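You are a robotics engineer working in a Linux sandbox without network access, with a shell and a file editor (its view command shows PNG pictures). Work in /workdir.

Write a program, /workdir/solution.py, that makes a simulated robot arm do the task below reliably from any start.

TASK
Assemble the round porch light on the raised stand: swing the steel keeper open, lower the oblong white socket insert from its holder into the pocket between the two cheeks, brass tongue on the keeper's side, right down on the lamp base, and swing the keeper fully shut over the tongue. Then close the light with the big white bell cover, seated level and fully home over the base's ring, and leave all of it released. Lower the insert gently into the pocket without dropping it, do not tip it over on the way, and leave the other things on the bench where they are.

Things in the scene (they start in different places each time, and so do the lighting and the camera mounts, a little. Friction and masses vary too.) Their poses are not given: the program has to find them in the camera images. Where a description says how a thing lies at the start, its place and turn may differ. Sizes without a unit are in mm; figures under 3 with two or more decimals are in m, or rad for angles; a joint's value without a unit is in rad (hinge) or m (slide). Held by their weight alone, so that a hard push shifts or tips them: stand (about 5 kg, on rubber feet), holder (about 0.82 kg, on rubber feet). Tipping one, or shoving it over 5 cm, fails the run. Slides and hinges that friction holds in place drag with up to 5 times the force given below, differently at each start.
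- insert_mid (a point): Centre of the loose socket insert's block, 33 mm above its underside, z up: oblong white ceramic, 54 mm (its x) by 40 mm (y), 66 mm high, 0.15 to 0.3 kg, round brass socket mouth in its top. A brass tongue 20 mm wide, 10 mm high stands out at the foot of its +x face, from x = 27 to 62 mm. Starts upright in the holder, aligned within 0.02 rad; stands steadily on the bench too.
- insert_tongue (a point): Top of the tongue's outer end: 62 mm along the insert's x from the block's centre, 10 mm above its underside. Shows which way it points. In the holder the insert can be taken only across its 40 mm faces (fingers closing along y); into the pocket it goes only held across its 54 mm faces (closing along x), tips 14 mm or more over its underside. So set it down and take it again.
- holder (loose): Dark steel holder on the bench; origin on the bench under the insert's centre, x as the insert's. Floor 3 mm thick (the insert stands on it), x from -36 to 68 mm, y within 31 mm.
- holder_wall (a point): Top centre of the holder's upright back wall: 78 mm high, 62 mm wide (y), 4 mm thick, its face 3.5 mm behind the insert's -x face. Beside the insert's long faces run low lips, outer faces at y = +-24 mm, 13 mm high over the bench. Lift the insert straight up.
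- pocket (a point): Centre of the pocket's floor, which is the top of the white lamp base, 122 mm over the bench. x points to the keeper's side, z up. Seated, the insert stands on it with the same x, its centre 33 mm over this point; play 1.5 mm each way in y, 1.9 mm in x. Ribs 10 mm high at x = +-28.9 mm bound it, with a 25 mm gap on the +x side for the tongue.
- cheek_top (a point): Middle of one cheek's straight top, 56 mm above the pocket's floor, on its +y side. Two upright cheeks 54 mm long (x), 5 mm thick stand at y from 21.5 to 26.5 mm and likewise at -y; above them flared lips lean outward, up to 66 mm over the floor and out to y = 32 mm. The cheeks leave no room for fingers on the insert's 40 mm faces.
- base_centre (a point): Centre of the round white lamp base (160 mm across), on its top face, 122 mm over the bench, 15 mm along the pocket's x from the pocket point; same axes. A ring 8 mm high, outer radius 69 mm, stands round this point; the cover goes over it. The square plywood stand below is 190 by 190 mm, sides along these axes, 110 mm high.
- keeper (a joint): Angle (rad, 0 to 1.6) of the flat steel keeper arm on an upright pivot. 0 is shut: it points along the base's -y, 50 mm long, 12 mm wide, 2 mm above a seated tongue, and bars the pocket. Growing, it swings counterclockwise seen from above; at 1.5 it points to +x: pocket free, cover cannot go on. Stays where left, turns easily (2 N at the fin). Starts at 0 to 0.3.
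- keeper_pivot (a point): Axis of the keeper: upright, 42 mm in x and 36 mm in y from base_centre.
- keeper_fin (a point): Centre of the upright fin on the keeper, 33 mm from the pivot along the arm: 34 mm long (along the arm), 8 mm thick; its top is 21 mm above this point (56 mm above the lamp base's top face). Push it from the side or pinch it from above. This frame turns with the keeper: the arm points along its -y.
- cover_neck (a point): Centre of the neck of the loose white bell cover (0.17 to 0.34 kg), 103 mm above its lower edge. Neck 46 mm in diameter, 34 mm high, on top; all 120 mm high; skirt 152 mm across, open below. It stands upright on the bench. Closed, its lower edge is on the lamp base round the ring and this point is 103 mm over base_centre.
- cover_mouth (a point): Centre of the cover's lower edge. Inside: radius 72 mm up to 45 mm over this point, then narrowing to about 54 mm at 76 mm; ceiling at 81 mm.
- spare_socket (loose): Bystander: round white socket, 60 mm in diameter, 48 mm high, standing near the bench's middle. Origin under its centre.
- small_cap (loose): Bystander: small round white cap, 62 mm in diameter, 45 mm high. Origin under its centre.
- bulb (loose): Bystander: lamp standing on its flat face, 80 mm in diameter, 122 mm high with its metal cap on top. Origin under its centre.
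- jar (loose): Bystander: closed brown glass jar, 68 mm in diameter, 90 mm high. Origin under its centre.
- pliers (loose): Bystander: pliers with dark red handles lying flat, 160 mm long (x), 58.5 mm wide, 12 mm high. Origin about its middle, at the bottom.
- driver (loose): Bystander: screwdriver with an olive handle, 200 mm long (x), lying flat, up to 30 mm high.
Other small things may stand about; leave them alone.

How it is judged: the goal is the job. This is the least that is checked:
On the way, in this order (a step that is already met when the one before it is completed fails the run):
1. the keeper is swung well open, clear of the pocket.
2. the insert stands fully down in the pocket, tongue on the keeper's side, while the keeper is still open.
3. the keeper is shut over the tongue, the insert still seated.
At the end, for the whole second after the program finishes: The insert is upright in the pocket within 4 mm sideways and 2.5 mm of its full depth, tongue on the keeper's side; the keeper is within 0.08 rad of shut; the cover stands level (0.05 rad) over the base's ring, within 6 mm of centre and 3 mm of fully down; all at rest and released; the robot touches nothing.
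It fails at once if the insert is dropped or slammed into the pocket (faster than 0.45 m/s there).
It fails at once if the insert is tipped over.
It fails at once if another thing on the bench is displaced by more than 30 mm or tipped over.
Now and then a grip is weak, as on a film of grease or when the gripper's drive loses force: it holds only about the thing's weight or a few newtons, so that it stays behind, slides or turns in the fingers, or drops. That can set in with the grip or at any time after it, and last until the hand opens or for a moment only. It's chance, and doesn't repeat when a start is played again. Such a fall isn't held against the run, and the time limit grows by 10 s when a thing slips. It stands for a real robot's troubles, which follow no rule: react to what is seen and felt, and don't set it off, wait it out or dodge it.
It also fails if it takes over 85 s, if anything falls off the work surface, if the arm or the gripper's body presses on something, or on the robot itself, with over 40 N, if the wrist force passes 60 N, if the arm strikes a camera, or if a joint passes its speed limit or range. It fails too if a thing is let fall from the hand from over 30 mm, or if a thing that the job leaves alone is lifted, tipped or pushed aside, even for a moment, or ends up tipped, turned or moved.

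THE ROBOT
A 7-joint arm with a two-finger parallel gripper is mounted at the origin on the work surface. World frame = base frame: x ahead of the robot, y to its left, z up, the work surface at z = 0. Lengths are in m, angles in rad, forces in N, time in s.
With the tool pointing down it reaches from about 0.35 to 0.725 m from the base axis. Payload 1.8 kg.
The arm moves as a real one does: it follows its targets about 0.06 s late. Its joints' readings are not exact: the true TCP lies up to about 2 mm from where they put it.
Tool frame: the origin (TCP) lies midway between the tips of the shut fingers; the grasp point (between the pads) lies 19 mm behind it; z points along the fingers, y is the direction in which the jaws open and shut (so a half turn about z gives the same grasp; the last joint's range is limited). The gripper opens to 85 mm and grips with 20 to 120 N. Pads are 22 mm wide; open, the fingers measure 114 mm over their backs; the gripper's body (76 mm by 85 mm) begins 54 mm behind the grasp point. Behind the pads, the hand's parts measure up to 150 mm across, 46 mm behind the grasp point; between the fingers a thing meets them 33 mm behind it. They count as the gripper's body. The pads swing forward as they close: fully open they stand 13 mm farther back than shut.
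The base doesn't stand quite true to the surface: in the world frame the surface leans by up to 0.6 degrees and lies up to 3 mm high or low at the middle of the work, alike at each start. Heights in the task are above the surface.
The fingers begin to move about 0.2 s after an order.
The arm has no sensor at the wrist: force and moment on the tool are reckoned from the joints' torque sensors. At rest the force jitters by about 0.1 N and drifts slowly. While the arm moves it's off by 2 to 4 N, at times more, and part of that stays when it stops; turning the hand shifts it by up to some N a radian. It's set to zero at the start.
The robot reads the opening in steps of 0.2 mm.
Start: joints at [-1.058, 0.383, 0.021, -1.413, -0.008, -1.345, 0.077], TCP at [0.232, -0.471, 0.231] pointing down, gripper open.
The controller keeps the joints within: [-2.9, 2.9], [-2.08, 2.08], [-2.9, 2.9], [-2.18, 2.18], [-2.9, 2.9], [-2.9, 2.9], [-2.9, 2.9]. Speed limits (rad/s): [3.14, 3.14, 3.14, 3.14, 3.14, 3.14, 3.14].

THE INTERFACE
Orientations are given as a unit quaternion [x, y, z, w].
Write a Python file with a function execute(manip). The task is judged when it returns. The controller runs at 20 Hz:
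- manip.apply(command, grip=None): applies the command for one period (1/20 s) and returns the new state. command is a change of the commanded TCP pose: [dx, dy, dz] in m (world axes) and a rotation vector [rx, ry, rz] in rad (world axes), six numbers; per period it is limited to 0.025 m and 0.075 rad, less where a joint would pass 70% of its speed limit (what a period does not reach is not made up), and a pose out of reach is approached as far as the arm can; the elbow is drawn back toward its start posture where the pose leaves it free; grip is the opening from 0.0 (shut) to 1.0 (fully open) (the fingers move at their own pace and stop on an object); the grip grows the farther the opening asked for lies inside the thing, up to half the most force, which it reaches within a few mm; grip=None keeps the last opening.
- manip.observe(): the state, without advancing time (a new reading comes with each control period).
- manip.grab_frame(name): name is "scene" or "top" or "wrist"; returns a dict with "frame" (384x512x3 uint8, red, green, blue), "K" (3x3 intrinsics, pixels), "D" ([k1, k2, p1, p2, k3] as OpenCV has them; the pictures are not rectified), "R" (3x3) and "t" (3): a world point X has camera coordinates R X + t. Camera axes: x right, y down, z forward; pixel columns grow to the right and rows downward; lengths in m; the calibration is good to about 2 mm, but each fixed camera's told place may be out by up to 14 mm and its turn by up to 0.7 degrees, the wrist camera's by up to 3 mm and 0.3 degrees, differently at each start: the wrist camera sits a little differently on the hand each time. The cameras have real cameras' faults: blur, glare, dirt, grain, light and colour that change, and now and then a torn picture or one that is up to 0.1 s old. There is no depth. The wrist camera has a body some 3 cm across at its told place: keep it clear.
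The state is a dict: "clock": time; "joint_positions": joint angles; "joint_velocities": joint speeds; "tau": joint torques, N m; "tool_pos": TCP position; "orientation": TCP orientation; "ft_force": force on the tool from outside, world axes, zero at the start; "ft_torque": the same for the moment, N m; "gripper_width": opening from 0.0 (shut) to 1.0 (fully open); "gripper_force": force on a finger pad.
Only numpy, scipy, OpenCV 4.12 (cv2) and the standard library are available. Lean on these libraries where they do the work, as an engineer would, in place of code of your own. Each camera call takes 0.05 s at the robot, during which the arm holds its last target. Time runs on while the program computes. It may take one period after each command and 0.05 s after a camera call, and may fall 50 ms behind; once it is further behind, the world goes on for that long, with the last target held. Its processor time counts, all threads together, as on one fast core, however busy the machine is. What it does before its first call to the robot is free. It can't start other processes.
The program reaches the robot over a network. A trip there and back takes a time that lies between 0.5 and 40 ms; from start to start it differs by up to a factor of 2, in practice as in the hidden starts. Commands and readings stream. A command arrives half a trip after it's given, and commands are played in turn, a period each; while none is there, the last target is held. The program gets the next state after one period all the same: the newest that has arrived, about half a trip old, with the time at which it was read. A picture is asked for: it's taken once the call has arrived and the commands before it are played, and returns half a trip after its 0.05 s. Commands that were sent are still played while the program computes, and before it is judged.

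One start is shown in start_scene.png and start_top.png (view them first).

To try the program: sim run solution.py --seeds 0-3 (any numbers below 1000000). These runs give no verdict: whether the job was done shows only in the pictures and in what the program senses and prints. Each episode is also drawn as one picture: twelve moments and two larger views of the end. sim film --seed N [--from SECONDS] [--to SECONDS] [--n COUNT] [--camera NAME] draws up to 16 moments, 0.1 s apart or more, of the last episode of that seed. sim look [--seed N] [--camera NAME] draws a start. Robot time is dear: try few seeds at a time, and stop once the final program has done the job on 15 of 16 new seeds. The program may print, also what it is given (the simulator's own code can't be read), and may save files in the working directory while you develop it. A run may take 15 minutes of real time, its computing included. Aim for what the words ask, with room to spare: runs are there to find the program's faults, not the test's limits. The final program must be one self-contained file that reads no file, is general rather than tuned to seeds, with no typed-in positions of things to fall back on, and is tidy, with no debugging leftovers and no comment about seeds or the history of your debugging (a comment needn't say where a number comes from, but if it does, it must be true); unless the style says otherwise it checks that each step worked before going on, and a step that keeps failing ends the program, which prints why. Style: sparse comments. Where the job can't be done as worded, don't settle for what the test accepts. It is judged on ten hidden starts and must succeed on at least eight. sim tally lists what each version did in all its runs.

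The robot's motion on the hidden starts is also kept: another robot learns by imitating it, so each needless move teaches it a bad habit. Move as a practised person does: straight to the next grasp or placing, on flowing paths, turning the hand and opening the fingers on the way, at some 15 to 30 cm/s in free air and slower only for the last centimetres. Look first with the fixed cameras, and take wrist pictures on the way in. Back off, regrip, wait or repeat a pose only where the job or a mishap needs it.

View /workdir/start_scene.png

View /workdir/start_top.png

```bash
cd /workdir; ls -la; sim --help; sim run --help; sim film --help; sim look --help; nproc; python3 -V; pip list 2>/dev/null
```

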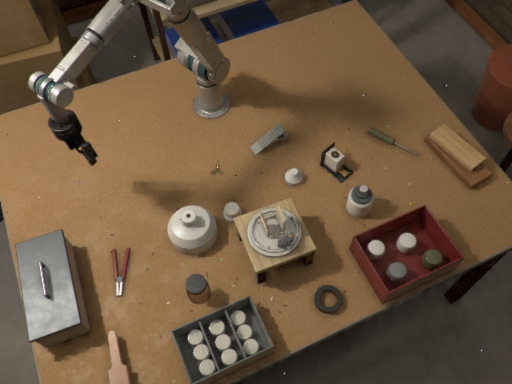

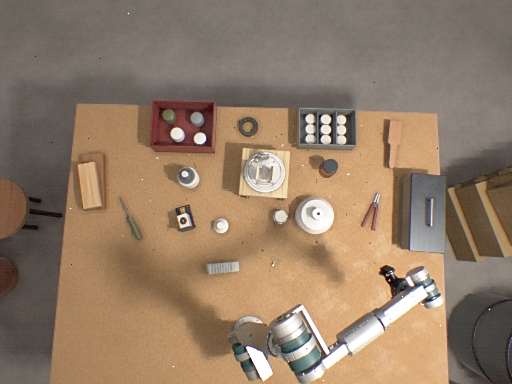

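```text
total 560
drwxr-xr-x  3 agent agent   4096 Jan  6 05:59 .
drwxr-xr-x 23 root  root    4096 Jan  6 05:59 ..
drwxr-xr-x  2 agent agent   4096 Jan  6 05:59 pics
-rw-r--r--  1 agent agent 267972 Jan  1  1970 start_scene.png
-rw-r--r--  1 agent agent 289091 Jan  1  1970 start_top.png
usage: sim [-h] {run,look,film,tally} ...

positional arguments:
  {run,look,film,tally}

options:
  -h, --help            show this help message and exit
usage: sim run [-h] [--seeds SEEDS] [--film] program

positional arguments:
  program

options:
  -h, --help     show this help message and exit
  --seeds SEEDS
  --film
usage: sim film [-h] [--seed SEED] [--from START] [--to STOP] [--n N]
                [--camera CAMERA]

options:
  -h, --help       show this help message and exit
  --seed SEED
  --from START
  --to STOP
  --n N
  --camera CAMERA
usage: sim look [-h] [--seed SEED] [--camera CAMERA]

options:
  -h, --help       show this help message and exit
  --seed SEED
  --camera CAMERA
4
Python 3.13.15
```

```bash
cd /workdir; ls pics; for s in 0 1 2 3; do sim look --seed $s --camera top; done; sim look --seed 0 --camera wrist; sim look --seed 0; ls -la pics; python3 -c "import cv2,scipy,numpy;print(cv2.__version__,scipy.__version__,numpy.__version__)"; python3 -c "import matplotlib"
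```

```text
picture: /workdir/pics/look_1.png
picture: /workdir/pics/look_2.png
picture: /workdir/pics/look_3.png
picture: /workdir/pics/look_4.png
picture: /workdir/pics/look_5.png
picture: /workdir/pics/look_6.png
total 1836
drwxr-xr-x 2 agent agent   4096 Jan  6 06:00 .
drwxr-xr-x 3 agent agent   4096 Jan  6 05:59 ..
-rw-r--r-- 1 agent agent 257978 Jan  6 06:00 look_1.png
-rw-r--r-- 1 agent agent 265112 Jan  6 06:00 look_2.png
-rw-r--r-- 1 agent agent 377101 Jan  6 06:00 look_3.png
-rw-r--r-- 1 agent agent 298718 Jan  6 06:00 look_4.png
-rw-r--r-- 1 agent agent 335274 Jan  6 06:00 look_5.png
-rw-r--r-- 1 agent agent 330608 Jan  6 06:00 look_6.png
4.12.0 1.16.1 2.3.5
Traceback (most recent call last):
  File "<string>", line 1, in <module>
    import matplotlib
ModuleNotFoundError: No module named 'matplotlib'
```

```bash
cd /workdir; python3 -c "
import cv2,numpy as np
I=[cv2.imread(f'pics/look_{i}.png') for i in range(1,7)]
print([i.shape for i in I])
cv2.imwrite('m.png',np.vstack([np.hstack(I[:3]),np.hstack(I[3:])]))"
```

View /workdir/m.png

```text
[(384, 512, 3), (384, 512, 3), (384, 512, 3), (384, 512, 3), (384, 512, 3), (384, 512, 3)]
```

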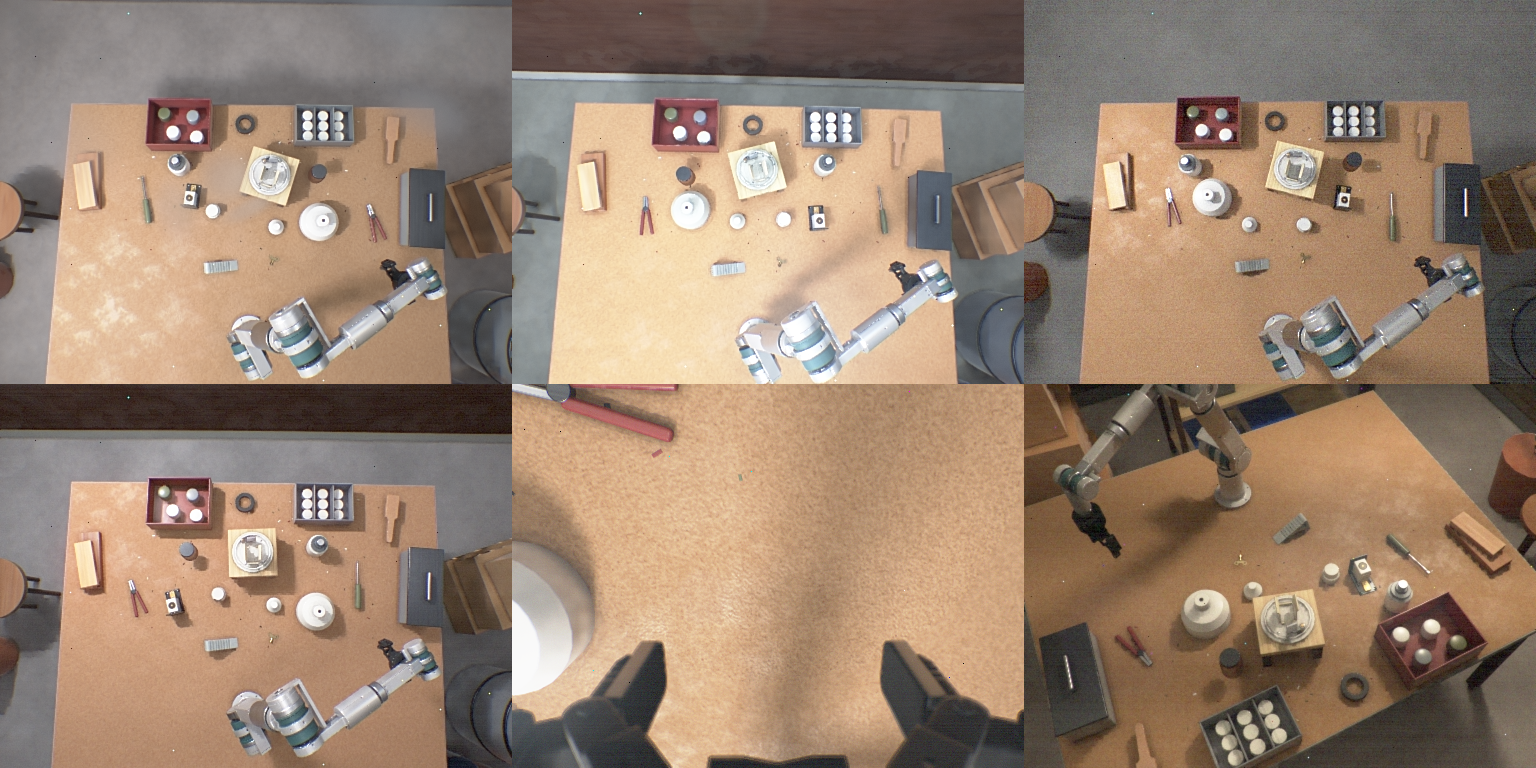

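```bash
mkdir -p /workdir/d; cd /workdir; cat > grab.py <<'E'
import numpy as np, pickle, os, time
def execute(m):
    s=m.observe(); out={'s':s}
    for c in ['top','scene','wrist']:
        out[c]=m.grab_frame(c)
    out['top2']=m.grab_frame('top')
    n=len([f for f in os.listdir('/workdir/d') if f.startswith('g')])
    print(n, os.getcwd(), s)
    np.set_printoptions(precision=4,suppress=True)
    for c in ['top','scene','wrist']:
        f=out[c]; print(c,f.keys(),f['K'],f['D'],f['R'],-np.array(f['R']).T@f['t'])
    pickle.dump(out,open(f'/workdir/d/g{n}.pkl','wb'))
E
time sim run grab.py --seeds 0; ls d pics
```

```text
seed 0: ran (1.52 s)
  peaks (forces smoothed over 0.04 s; joint_speed as a share of its limit): {'wrist_N': 0.21, 'joint_speed': 0.01}
  printed:
    0 /workdir {'clock': 0.0, 'joint_positions': array([-1.05787261,  0.38897814,  0.02577755, -1.41370204,  0.00413583,
           -1.34231116,  0.07262763]), 'joint_velocities': array([ 6.33907680e-03,  6.07273062e-04, -8.90952649e-05,  2.27023182e-03,
            7.36057308e-03,  1.32702408e-03,  3.00246240e-04]), 'tau': array([-2.74111466e-01, -1.75146121e+01, -8.95661832e-01,  1.06205500e+01,
           -4.25232074e-01, -1.19788044e-01,  1.47357788e-02]), 'tool_pos': array([ 0.23768863, -0.46892606,  0.22762527]), 'orientation': array([ 0.85061388, -0.52574301,  0.0017351 , -0.00687835]), 'ft_force': array([0., 0., 0.]), 'ft_torque': array([-0.003541  , -0.00229045, -0.00532622]), 'gripper_force': 0.0, 'gripper_width': 0.9998360655737705}
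    top dict_keys(['frame', 'K', 'D', 'R', 't']) [[344.504   0.    251.3  ]
     [  0.    344.448 195.58 ]
     [  0.      0.      1.   ]] [-0.0498  0.0519 -0.0003  0.0008 -0.0152] [[ 0.0053 -1.     -0.0017]
     [-0.99   -0.005  -0.1408]
     [ 0.1408  0.0024 -0.99  ]] [ 0.3509 -0.0072  1.4299]
    scene dict_keys(['frame', 'K', 'D', 'R', 't']) [[484.0533   0.     268.94  ]
     [  0.     484.0533 202.9133]
     [  0.       0.       1.    ]] [-0.0024  0.      0.      0.      0.    ] [[ 0.4495  0.8932  0.0107]
     [ 0.7662 -0.3793 -0.5187]
     [-0.4593  0.2414 -0.8549]] [ 1.2067 -0.3631  1.4025]
    wrist dict_keys(['frame', 'K', 'D', 'R', 't']) [[368.264   0.    257.132]
     [  0.    368.184 189.212]
     [  0.      0.      1.   ]] [ 0.007  -0.0472 -0.0008  0.0008  0.0321] [[-0.894  -0.4478 -0.0136]
     [-0.4317  0.8529  0.2936]
     [-0.1199  0.2683 -0.9558]] [ 0.2701 -0.5376  0.371 ]
1 run
d:
g0.pkl

pics:
look_1.png
look_2.png
look_3.png
look_4.png
look_5.png
look_6.png

real	0m9.067s
user	0m0.039s
sys	0m0.012s
```

```bash
cd /workdir; sim run grab.py --seeds 1-11 | grep -E "seed|\] \[ " | grep -v "^ *top\|^ *scene\|^ *wrist" | head -50; ls d . ; sim tally
```

```text
seed 1: ran (1.52 s)
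     [-0.4326  0.2239 -0.8734]] [ 1.1943 -0.34    1.3952]
     [  0.      0.      1.   ]] [ 0.007  -0.0472 -0.0008  0.0008  0.0321] [[-0.894  -0.4478 -0.0136]
     [-0.1199  0.2683 -0.9558]] [ 0.27   -0.5377  0.371 ]
seed 2: ran (1.52 s)
     [ 0.1436  0.0303 -0.9892]] [ 0.3452 -0.0159  1.4156]
     [-0.4428  0.2428 -0.8631]] [ 1.1767 -0.3304  1.389 ]
     [  0.      0.      1.   ]] [ 0.007  -0.0472 -0.0008  0.0008  0.0321] [[-0.894  -0.4478 -0.0136]
     [-0.1199  0.2683 -0.9558]] [ 0.27   -0.5377  0.371 ]
seed 3: ran (1.52 s)
     [ 0.1058  0.0018 -0.9944]] [ 0.3731 -0.019   1.447 ]
     [-0.4507  0.2169 -0.8659]] [ 1.1963 -0.3288  1.3903]
     [  0.      0.      1.   ]] [ 0.007  -0.0472 -0.0008  0.0008  0.0321] [[-0.894  -0.4478 -0.0136]
     [-0.1199  0.2683 -0.9558]] [ 0.27   -0.5377  0.371 ]
seed 4: ran (1.52 s)
     [ 0.1406  0.0021 -0.9901]] [ 0.3587 -0.0138  1.4258]
     [-0.4876  0.224  -0.8439]] [ 1.2189 -0.3406  1.3915]
     [  0.      0.      1.   ]] [ 0.007  -0.0472 -0.0008  0.0008  0.0321] [[-0.894  -0.4478 -0.0136]
     [-0.1199  0.2683 -0.9558]] [ 0.27   -0.5377  0.371 ]
seed 5: ran (1.52 s)
     [ 0.1346 -0.0052 -0.9909]] [ 0.3483 -0.007   1.4358]
     [-0.4631  0.2171 -0.8593]] [ 1.2227 -0.3368  1.3958]
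     [  0.      0.      1.   ]] [ 0.007  -0.0472 -0.0008  0.0008  0.0321] [[-0.894  -0.4478 -0.0136]
     [-0.1199  0.2683 -0.9558]] [ 0.27   -0.5377  0.371 ]
seed 6: ran (1.52 s)
     [ 0.1611 -0.0119 -0.9869]] [ 0.3367 -0.0001  1.4082]
     [-0.4591  0.218  -0.8612]] [ 1.2106 -0.3284  1.4064]
     [  0.      0.      1.   ]] [ 0.007  -0.0472 -0.0008  0.0008  0.0321] [[-0.894  -0.4478 -0.0136]
     [-0.1199  0.2683 -0.9558]] [ 0.2701 -0.5376  0.371 ]
seed 7: ran (1.52 s)
     [ 0.1637  0.0166 -0.9864]] [ 0.3232 -0.0085  1.4159]
     [-0.4461  0.2397 -0.8623]] [ 1.1798 -0.35    1.3725]
     [  0.      0.      1.   ]] [ 0.007  -0.0472 -0.0008  0.0008  0.0321] [[-0.894  -0.4478 -0.0136]
     [-0.1199  0.2683 -0.9558]] [ 0.27   -0.5376  0.371 ]
seed 8: ran (1.52 s)
     [-0.4566  0.2013 -0.8666]] [ 1.2107 -0.3193  1.3912]
     [  0.      0.      1.   ]] [ 0.007  -0.0472 -0.0008  0.0008  0.0321] [[-0.894  -0.4478 -0.0136]
     [-0.1199  0.2683 -0.9558]] [ 0.27   -0.5377  0.371 ]
seed 9: ran (1.52 s)
     [ 0.1464  0.0152 -0.9891]] [ 0.3643 -0.0074  1.4264]
     [-0.4447  0.2495 -0.8602]] [ 1.173  -0.3387  1.4019]
     [  0.      0.      1.   ]] [ 0.007  -0.0472 -0.0008  0.0008  0.0321] [[-0.894  -0.4478 -0.0136]
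     [-0.1199  0.2683 -0.9558]] [ 0.27   -0.5377  0.371 ]
seed 10: ran (1.52 s)
     [ 0.1453  0.0337 -0.9888]] [ 0.3414 -0.0186  1.4279]
     [-0.4523  0.2342 -0.8605]] [ 1.2175 -0.3425  1.3779]
     [  0.      0.      1.   ]] [ 0.007  -0.0472 -0.0008  0.0008  0.0321] [[-0.894  -0.4478 -0.0136]
     [-0.1199  0.2683 -0.9558]] [ 0.2701 -0.5376  0.371 ]
seed 11: ran (1.52 s)
     [ 0.1117  0.0151 -0.9936]] [ 0.3514 -0.0057  1.443 ]
.:
d
grab.py
m.png
pics
start_scene.png
start_top.png

d:
g0.pkl
g1.pkl
g10.pkl
g11.pkl
g2.pkl
g3.pkl
g4.pkl
g5.pkl
g6.pkl
g7.pkl
g8.pkl
g9.pkl
version 1, grab.py: 12 runs, on seeds 0-11; peak wrist force 0 N, highest fall 0 mm, largest shift of a thing to be left alone 0 mm
The program as it stands hasn't run.
```

```bash
cd /workdir; cat > lib.py <<'E'
import numpy as np, cv2, pickle
def proj(f,X):
    X=np.asarray(X,float).reshape(-1,3)
    return cv2.projectPoints(X,cv2.Rodrigues(np.asarray(f['R'],float))[0],np.asarray(f['t'],float),np.asarray(f['K'],float),np.asarray(f['D'],float))[0].reshape(-1,2)
def ortho(f,z,x0=0.2,x1=0.8,y0=-0.45,y1=0.45,res=0.0015):
    xs=np.arange(x1,x0,-res); ys=np.arange(y1,y0,-res)
    X,Y=np.meshgrid(xs,ys,indexing='ij')
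    uv=proj(f,np.c_[X.ravel(),Y.ravel(),np.full(X.size,z)]).reshape(*X.shape,2).astype(np.float32)
    return cv2.remap(f['frame'],uv[...,0],uv[...,1],cv2.INTER_CUBIC)
def grid(I,n):
    I=list(I)
    while len(I)%n: I.append(np.zeros_like(I[0]))
    return np.vstack([np.hstack(I[i:i+n]) for i in range(0,len(I),n)])
def save(p,im): cv2.imwrite(p,im[...,::-1])
E
python3 -c "
from lib import *
G=[pickle.load(open(f'd/g{i}.pkl','rb')) for i in range(12)]
save('m.png',grid([ortho(g['top'],0) for g in G],3))
save('m2.png',grid([ortho(g['scene'],0) for g in G],3))
from scipy.spatial.transform import Rotation as Ro
for g in G[:3]:
  s=g['s'];f=g['wrist'];Rt=Ro.from_quat(s['orientation']).as_matrix()
  print(Rt.T@f['R'].T, Rt.T@(-f['R'].T@f['t']-s['tool_pos']),Rt)
"
```

View /workdir/m.png

View /workdir/m2.png

```text
[[ 8.33892539e-04 -9.57177931e-01 -2.89499074e-01]
 [ 9.99999650e-01  8.18967660e-04  1.72693046e-04]
 [ 7.17924063e-05 -2.89499116e-01  9.57178278e-01]] [ 0.07531144 -0.00017227 -0.14373012] [[ 0.44718256 -0.89438472  0.01018428]
 [-0.89443246 -0.44709396  0.00987722]
 [-0.0042807  -0.01352607 -0.99989936]]
[[ 6.79111078e-04 -9.57162324e-01 -2.89551074e-01]
 [ 9.99999766e-01  6.73653403e-04  1.18511950e-04]
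 [ 8.16218925e-05 -2.89551087e-01  9.57162558e-01]] [ 7.52981741e-02 -9.48205580e-05 -1.43736462e-01] [[ 0.44725724 -0.89434729  0.01019255]
 [-0.89439544 -0.44716954  0.00980777]
 [-0.00421376 -0.01350277 -0.99989995]]
[[ 7.53426250e-04 -9.57173078e-01 -2.89515340e-01]
 [ 9.99999716e-01  7.29981697e-04  1.88961348e-04]
 [ 3.04721837e-05 -2.89515400e-01  9.57173355e-01]] [ 7.53047462e-02 -1.17850986e-04 -1.43745805e-01] [[ 0.44719115 -0.89438     0.01022158]
 [-0.8944283  -0.44710257  0.00986401]
 [-0.00425208 -0.01355357 -0.99989911]]
```

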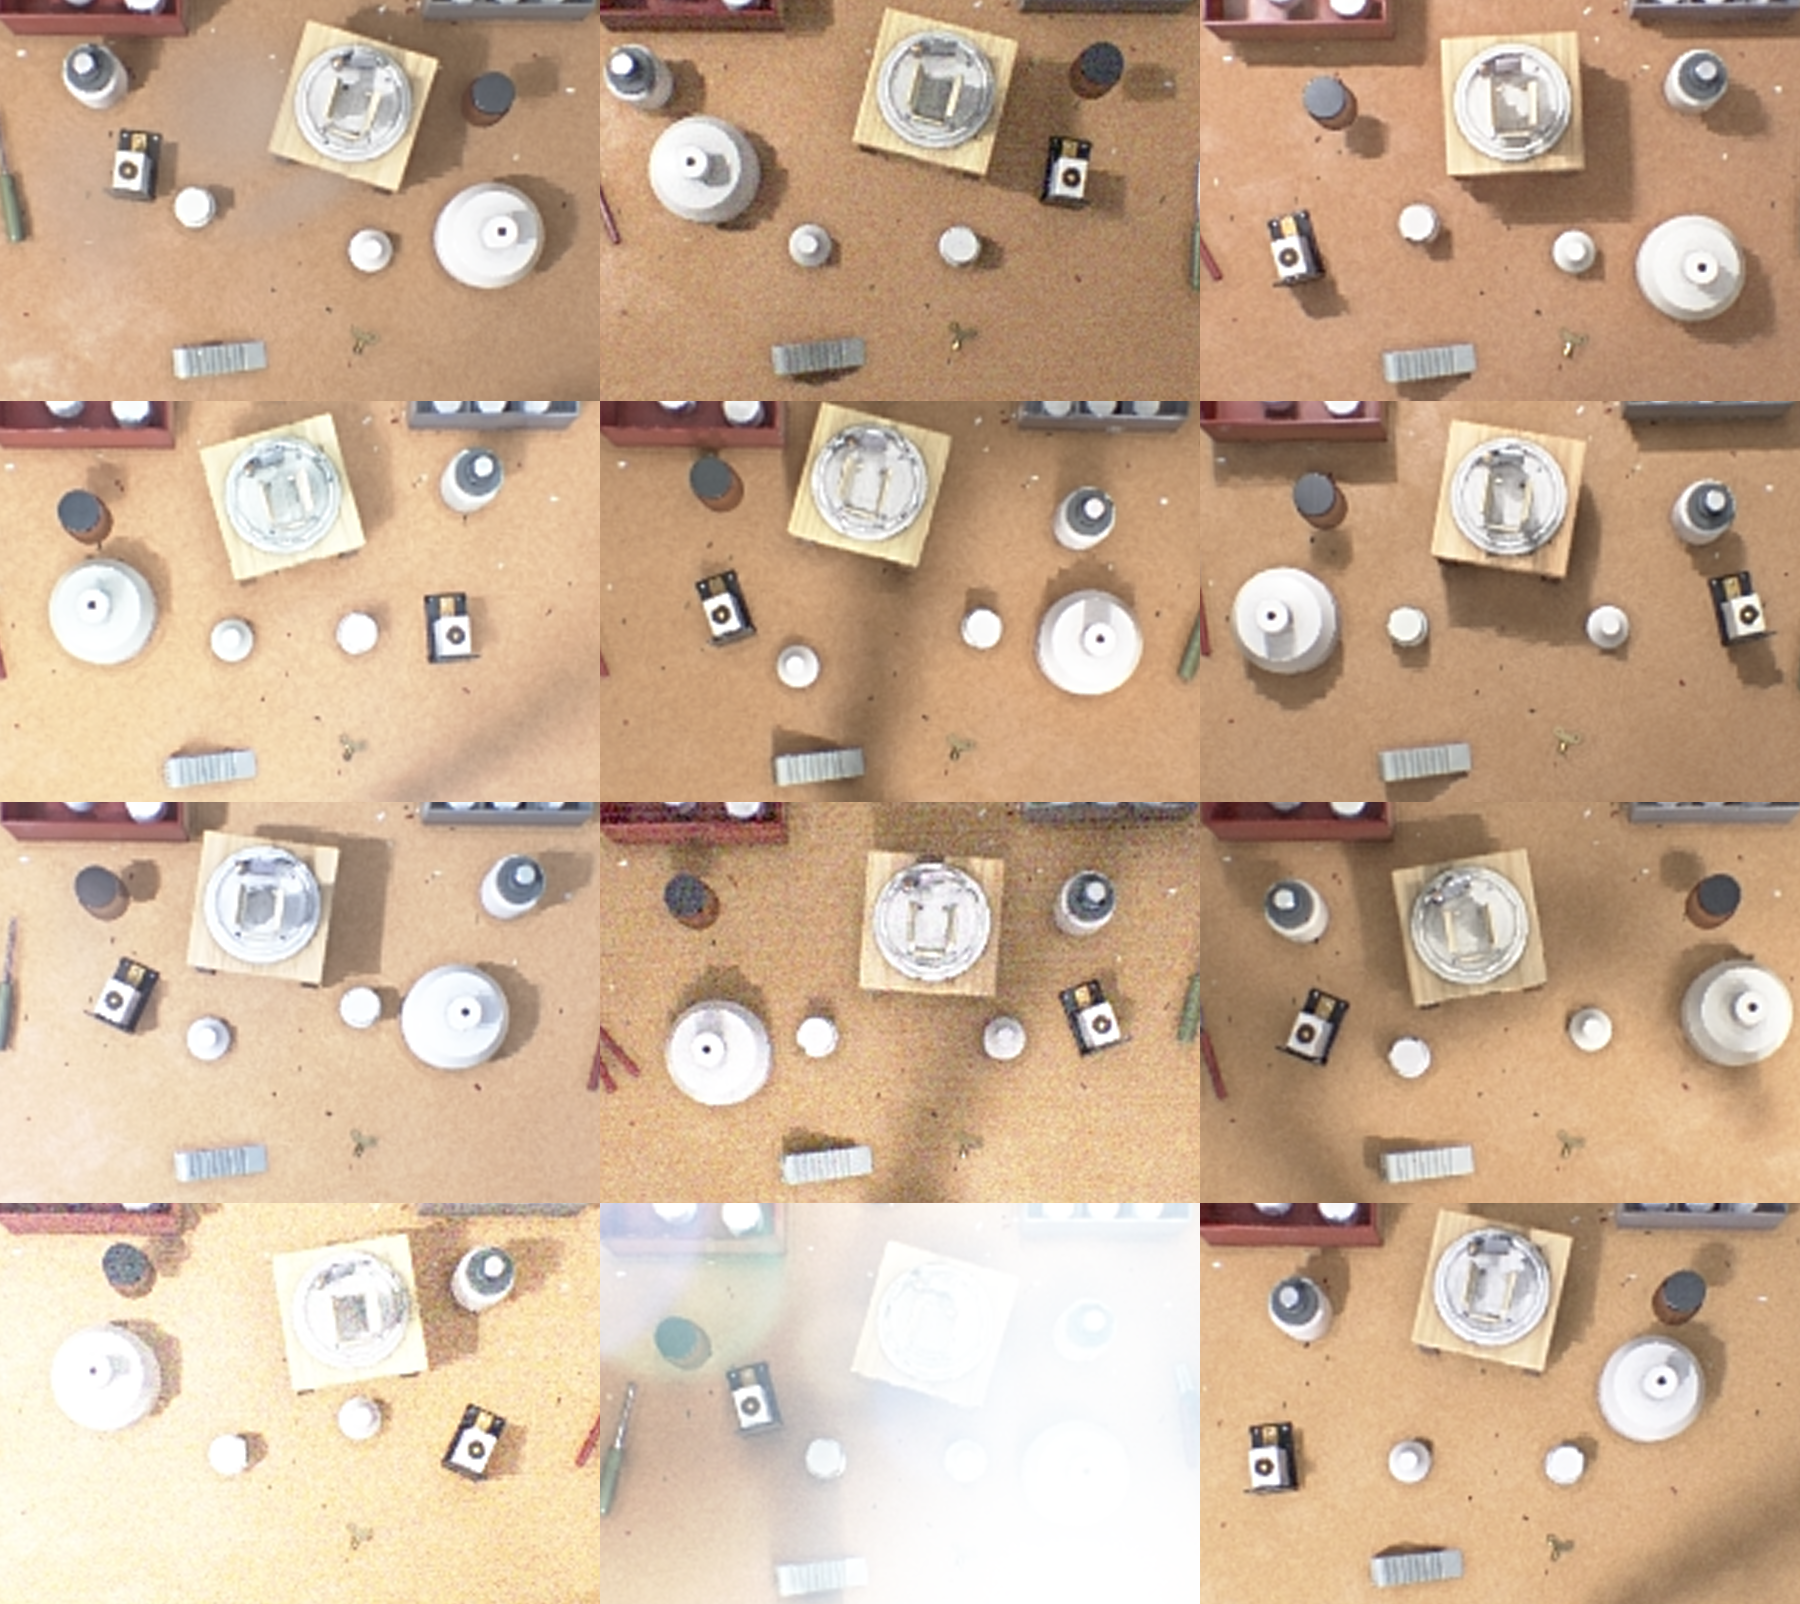

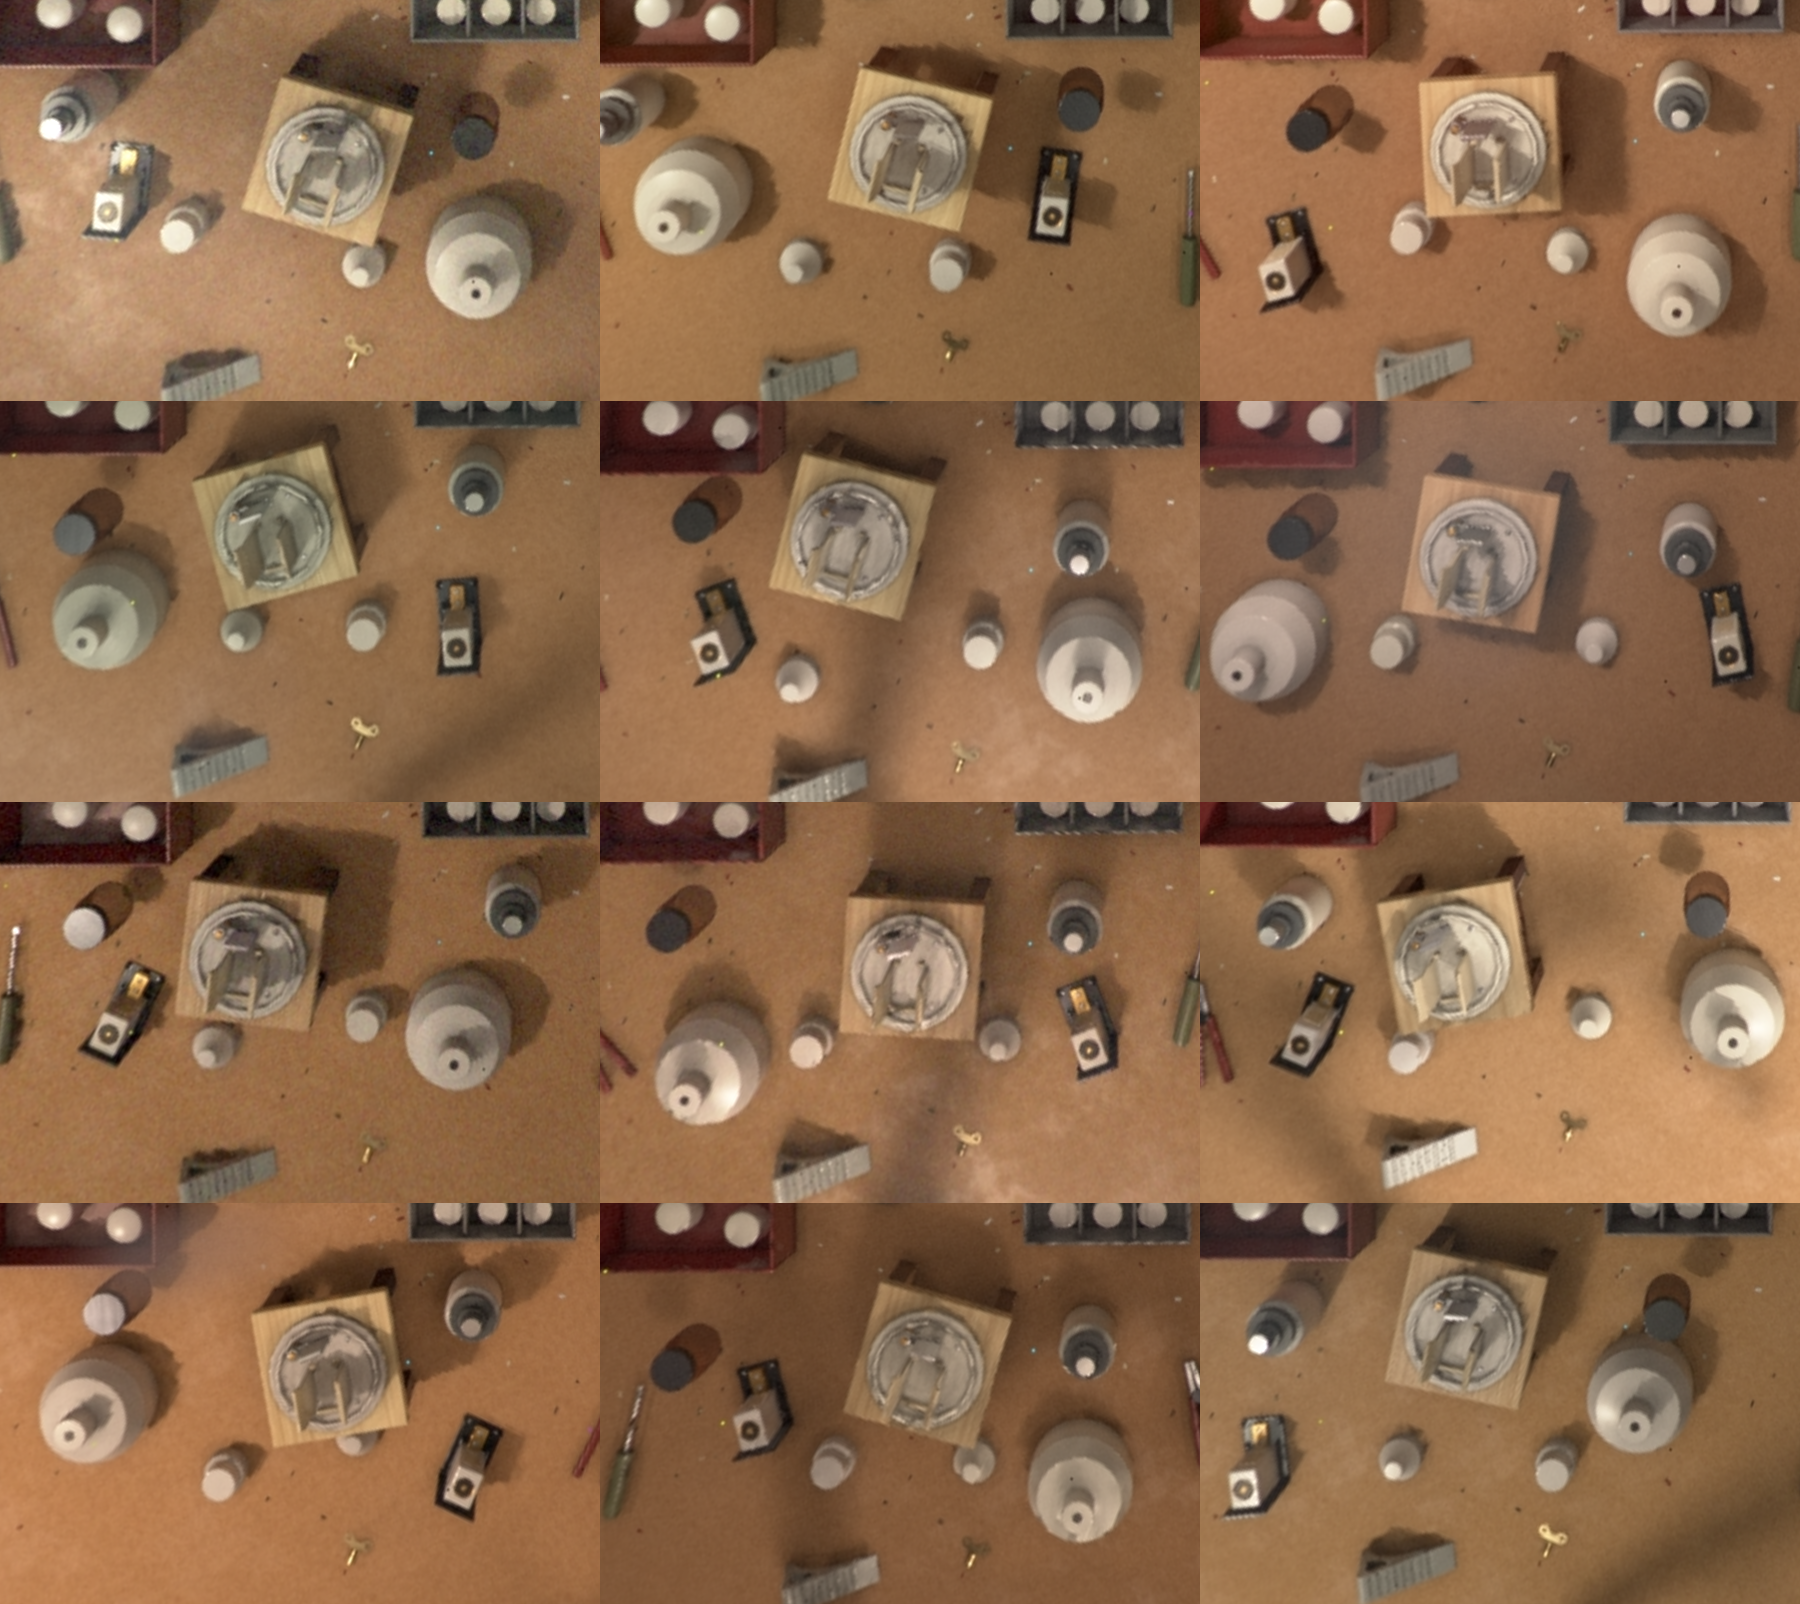

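```bash
cd /workdir; cat > survey.py <<'E'
import numpy as np, pickle, os, time
from scipy.spatial.transform import Rotation as Ro
def down(y): return Ro.from_euler('z',y)*Ro.from_euler('x',np.pi)
def execute(m):
    s=m.observe(); p=s['tool_pos'].copy(); r=Ro.from_quat(s['orientation'])
    log=[];fr=[]
    def step(d,g=None):
        s=m.apply(d,g); log.append((s,p.copy(),r.as_quat())); return s
    def go(q,yaw,g=None,v=0.25,snap=()):
        nonlocal p,r
        q=np.array(q); d=q-p; w=(down(yaw)*r.inv()).as_rotvec()
        n=int(max(np.linalg.norm(d)/v,np.linalg.norm(w)/0.9,0.4)*20)+1
        u=np.linspace(0,1,n+1); u=u*u*(3-2*u)
        for i,a in enumerate(np.diff(u)):
            p=p+a*d; r=Ro.from_rotvec(a*w)*r
            s=step(np.r_[a*d,a*w],g)
            if i in snap:
                f=m.grab_frame('wrist'); f['s']=s; f['s2']=m.observe(); f['moving']=True; fr.append(f)
        for i in range(8): s=step(np.zeros(6))
        f=m.grab_frame('wrist'); f['s']=s; fr.append(f)
        print(len(fr)-1,round(s['clock'],2),np.round((s['tool_pos']-p)*1e3,1),np.round((Ro.from_quat(s['orientation'])*r.inv()).as_rotvec(),4),s['ft_force'].round(1),s['joint_positions'].round(2),round(s['gripper_width'],3))
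    B=np.array([.620,-.074,0]);H=np.array([.536,.244,0]);C=np.array([.444,-.276,0]);Z=np.array([0,0,1.])
    go(C+.22*Z,-.5)
    go(C+.15*Z,-.5)
    go(B+.30*Z,-.28,snap=(8,12,16,20))
    go(B+.23*Z,-.28,g=.3)
    go(B+.23*Z,-.28+1.57,g=.1)
    go(B+.23*Z+[.04,0,0],-.28-1.57+.8,g=.64)
    go(B+.23*Z+[.04,0,0],-.28-1.57,g=1)
    go(B+.21*Z+[-.08,0,0],-.28)
    go(H+.25*Z,-.08)
    go(H+.12*Z,-.08)
    go(H+.12*Z,1.5)
    go(H+.12*Z+[0.06,0,0],2.9)
    pickle.dump((log,fr),open('/workdir/d/survey.pkl','wb'))
E
sim run survey.py --seeds 0; python3 -c "
from lib import *
log,fr=pickle.load(open('d/survey.pkl','rb'))
save('m.png',grid([f['frame'] for f in fr],4))"
```

View /workdir/m.png

```text
seed 0: ran (22.68 s)
  peaks (forces smoothed over 0.04 s; joint_speed as a share of its limit): {'wrist_N': 6.85, 'joint_speed': 0.43}
  printed:
    0 1.55 [-6.7 -3.6  3.7] [-0.0145  0.0028 -0.009 ] [-4.9  0.1 -0.9] [-0.62  0.35  0.18 -1.48 -0.08 -1.31  0.08] 1.0
    1 2.47 [-4.9 -2.2  4.4] [-0.015   0.0012 -0.0053] [-5.6  0.4 -1.4] [-0.57  0.41  0.12 -1.6  -0.07 -1.14  0.07] 1.0
    6 4.42 [-6.3 -5.7  3.7] [-0.017   0.0002 -0.0109] [-7.5 -1.  -2.4] [-0.18  0.57  0.25 -0.91 -0.15 -1.67  0.31] 1.0
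    7 5.33 [-5.2 -1.7  4.4] [-0.0145 -0.002  -0.0052] [-6.8 -1.1 -1.3] [-0.16  0.58  0.18 -1.09 -0.12 -1.48  0.3 ] 0.301
    8 7.54 [-6.7 -1.1  2.3] [-0.0001 -0.0101 -0.0032] [ -7.2 -10.8  -1. ] [-0.24  0.56  0.33 -1.14 -0.17 -1.46 -1.23] 0.1
    9 10.66 [-4.1 -1.8  4.4] [-0.0106  0.006  -0.0068] [-0.2  0.  -0.3] [-0.04  0.74 -0.04 -0.83  0.02 -1.58  0.99] 0.639
    10 12.02 [-5.1 -1.7  1.5] [-0.0002  0.0166 -0.0055] [ 5.  -3.6 -1.9] [-0.03  0.75 -0.08 -0.82  0.05 -1.59  1.77] 1.0
    11 14.22 [-6.3 -2.4  5. ] [-0.0146 -0.0017 -0.0043] [-7.4 -0.  -0.2] [-0.16  0.4   0.14 -1.43 -0.07 -1.31  0.27] 1.0
    12 15.99 [-3.8 -6.3  3.7] [-0.0165 -0.0048 -0.014 ] [-7.8 -0.9 -0.9] [ 0.36  0.48  0.22 -1.2  -0.12 -1.48  0.66] 1.0
    13 17.0 [-4.9 -2.1  4.5] [-0.0134 -0.0049 -0.0062] [-7.1 -3.5 -0.9] [ 0.41  0.57  0.14 -1.42 -0.1  -1.16  0.66] 1.0
    14 19.26 [-6.7 -3.1  2.5] [ 0.0008 -0.0106 -0.0046] [ -6.8 -12.1  -1. ] [ 0.29  0.55  0.3  -1.47 -0.18 -1.14 -0.86] 1.0
    15 21.32 [-5.8 -2.3  4.2] [ 0.0138  0.0009 -0.0057] [  1.8 -11.8  -0.1] [ 0.22  0.67  0.4  -1.26 -0.24 -1.25 -2.29] 1.0
seed 0 drawn, picture: /workdir/pics/film_13_0.png
1 run
```

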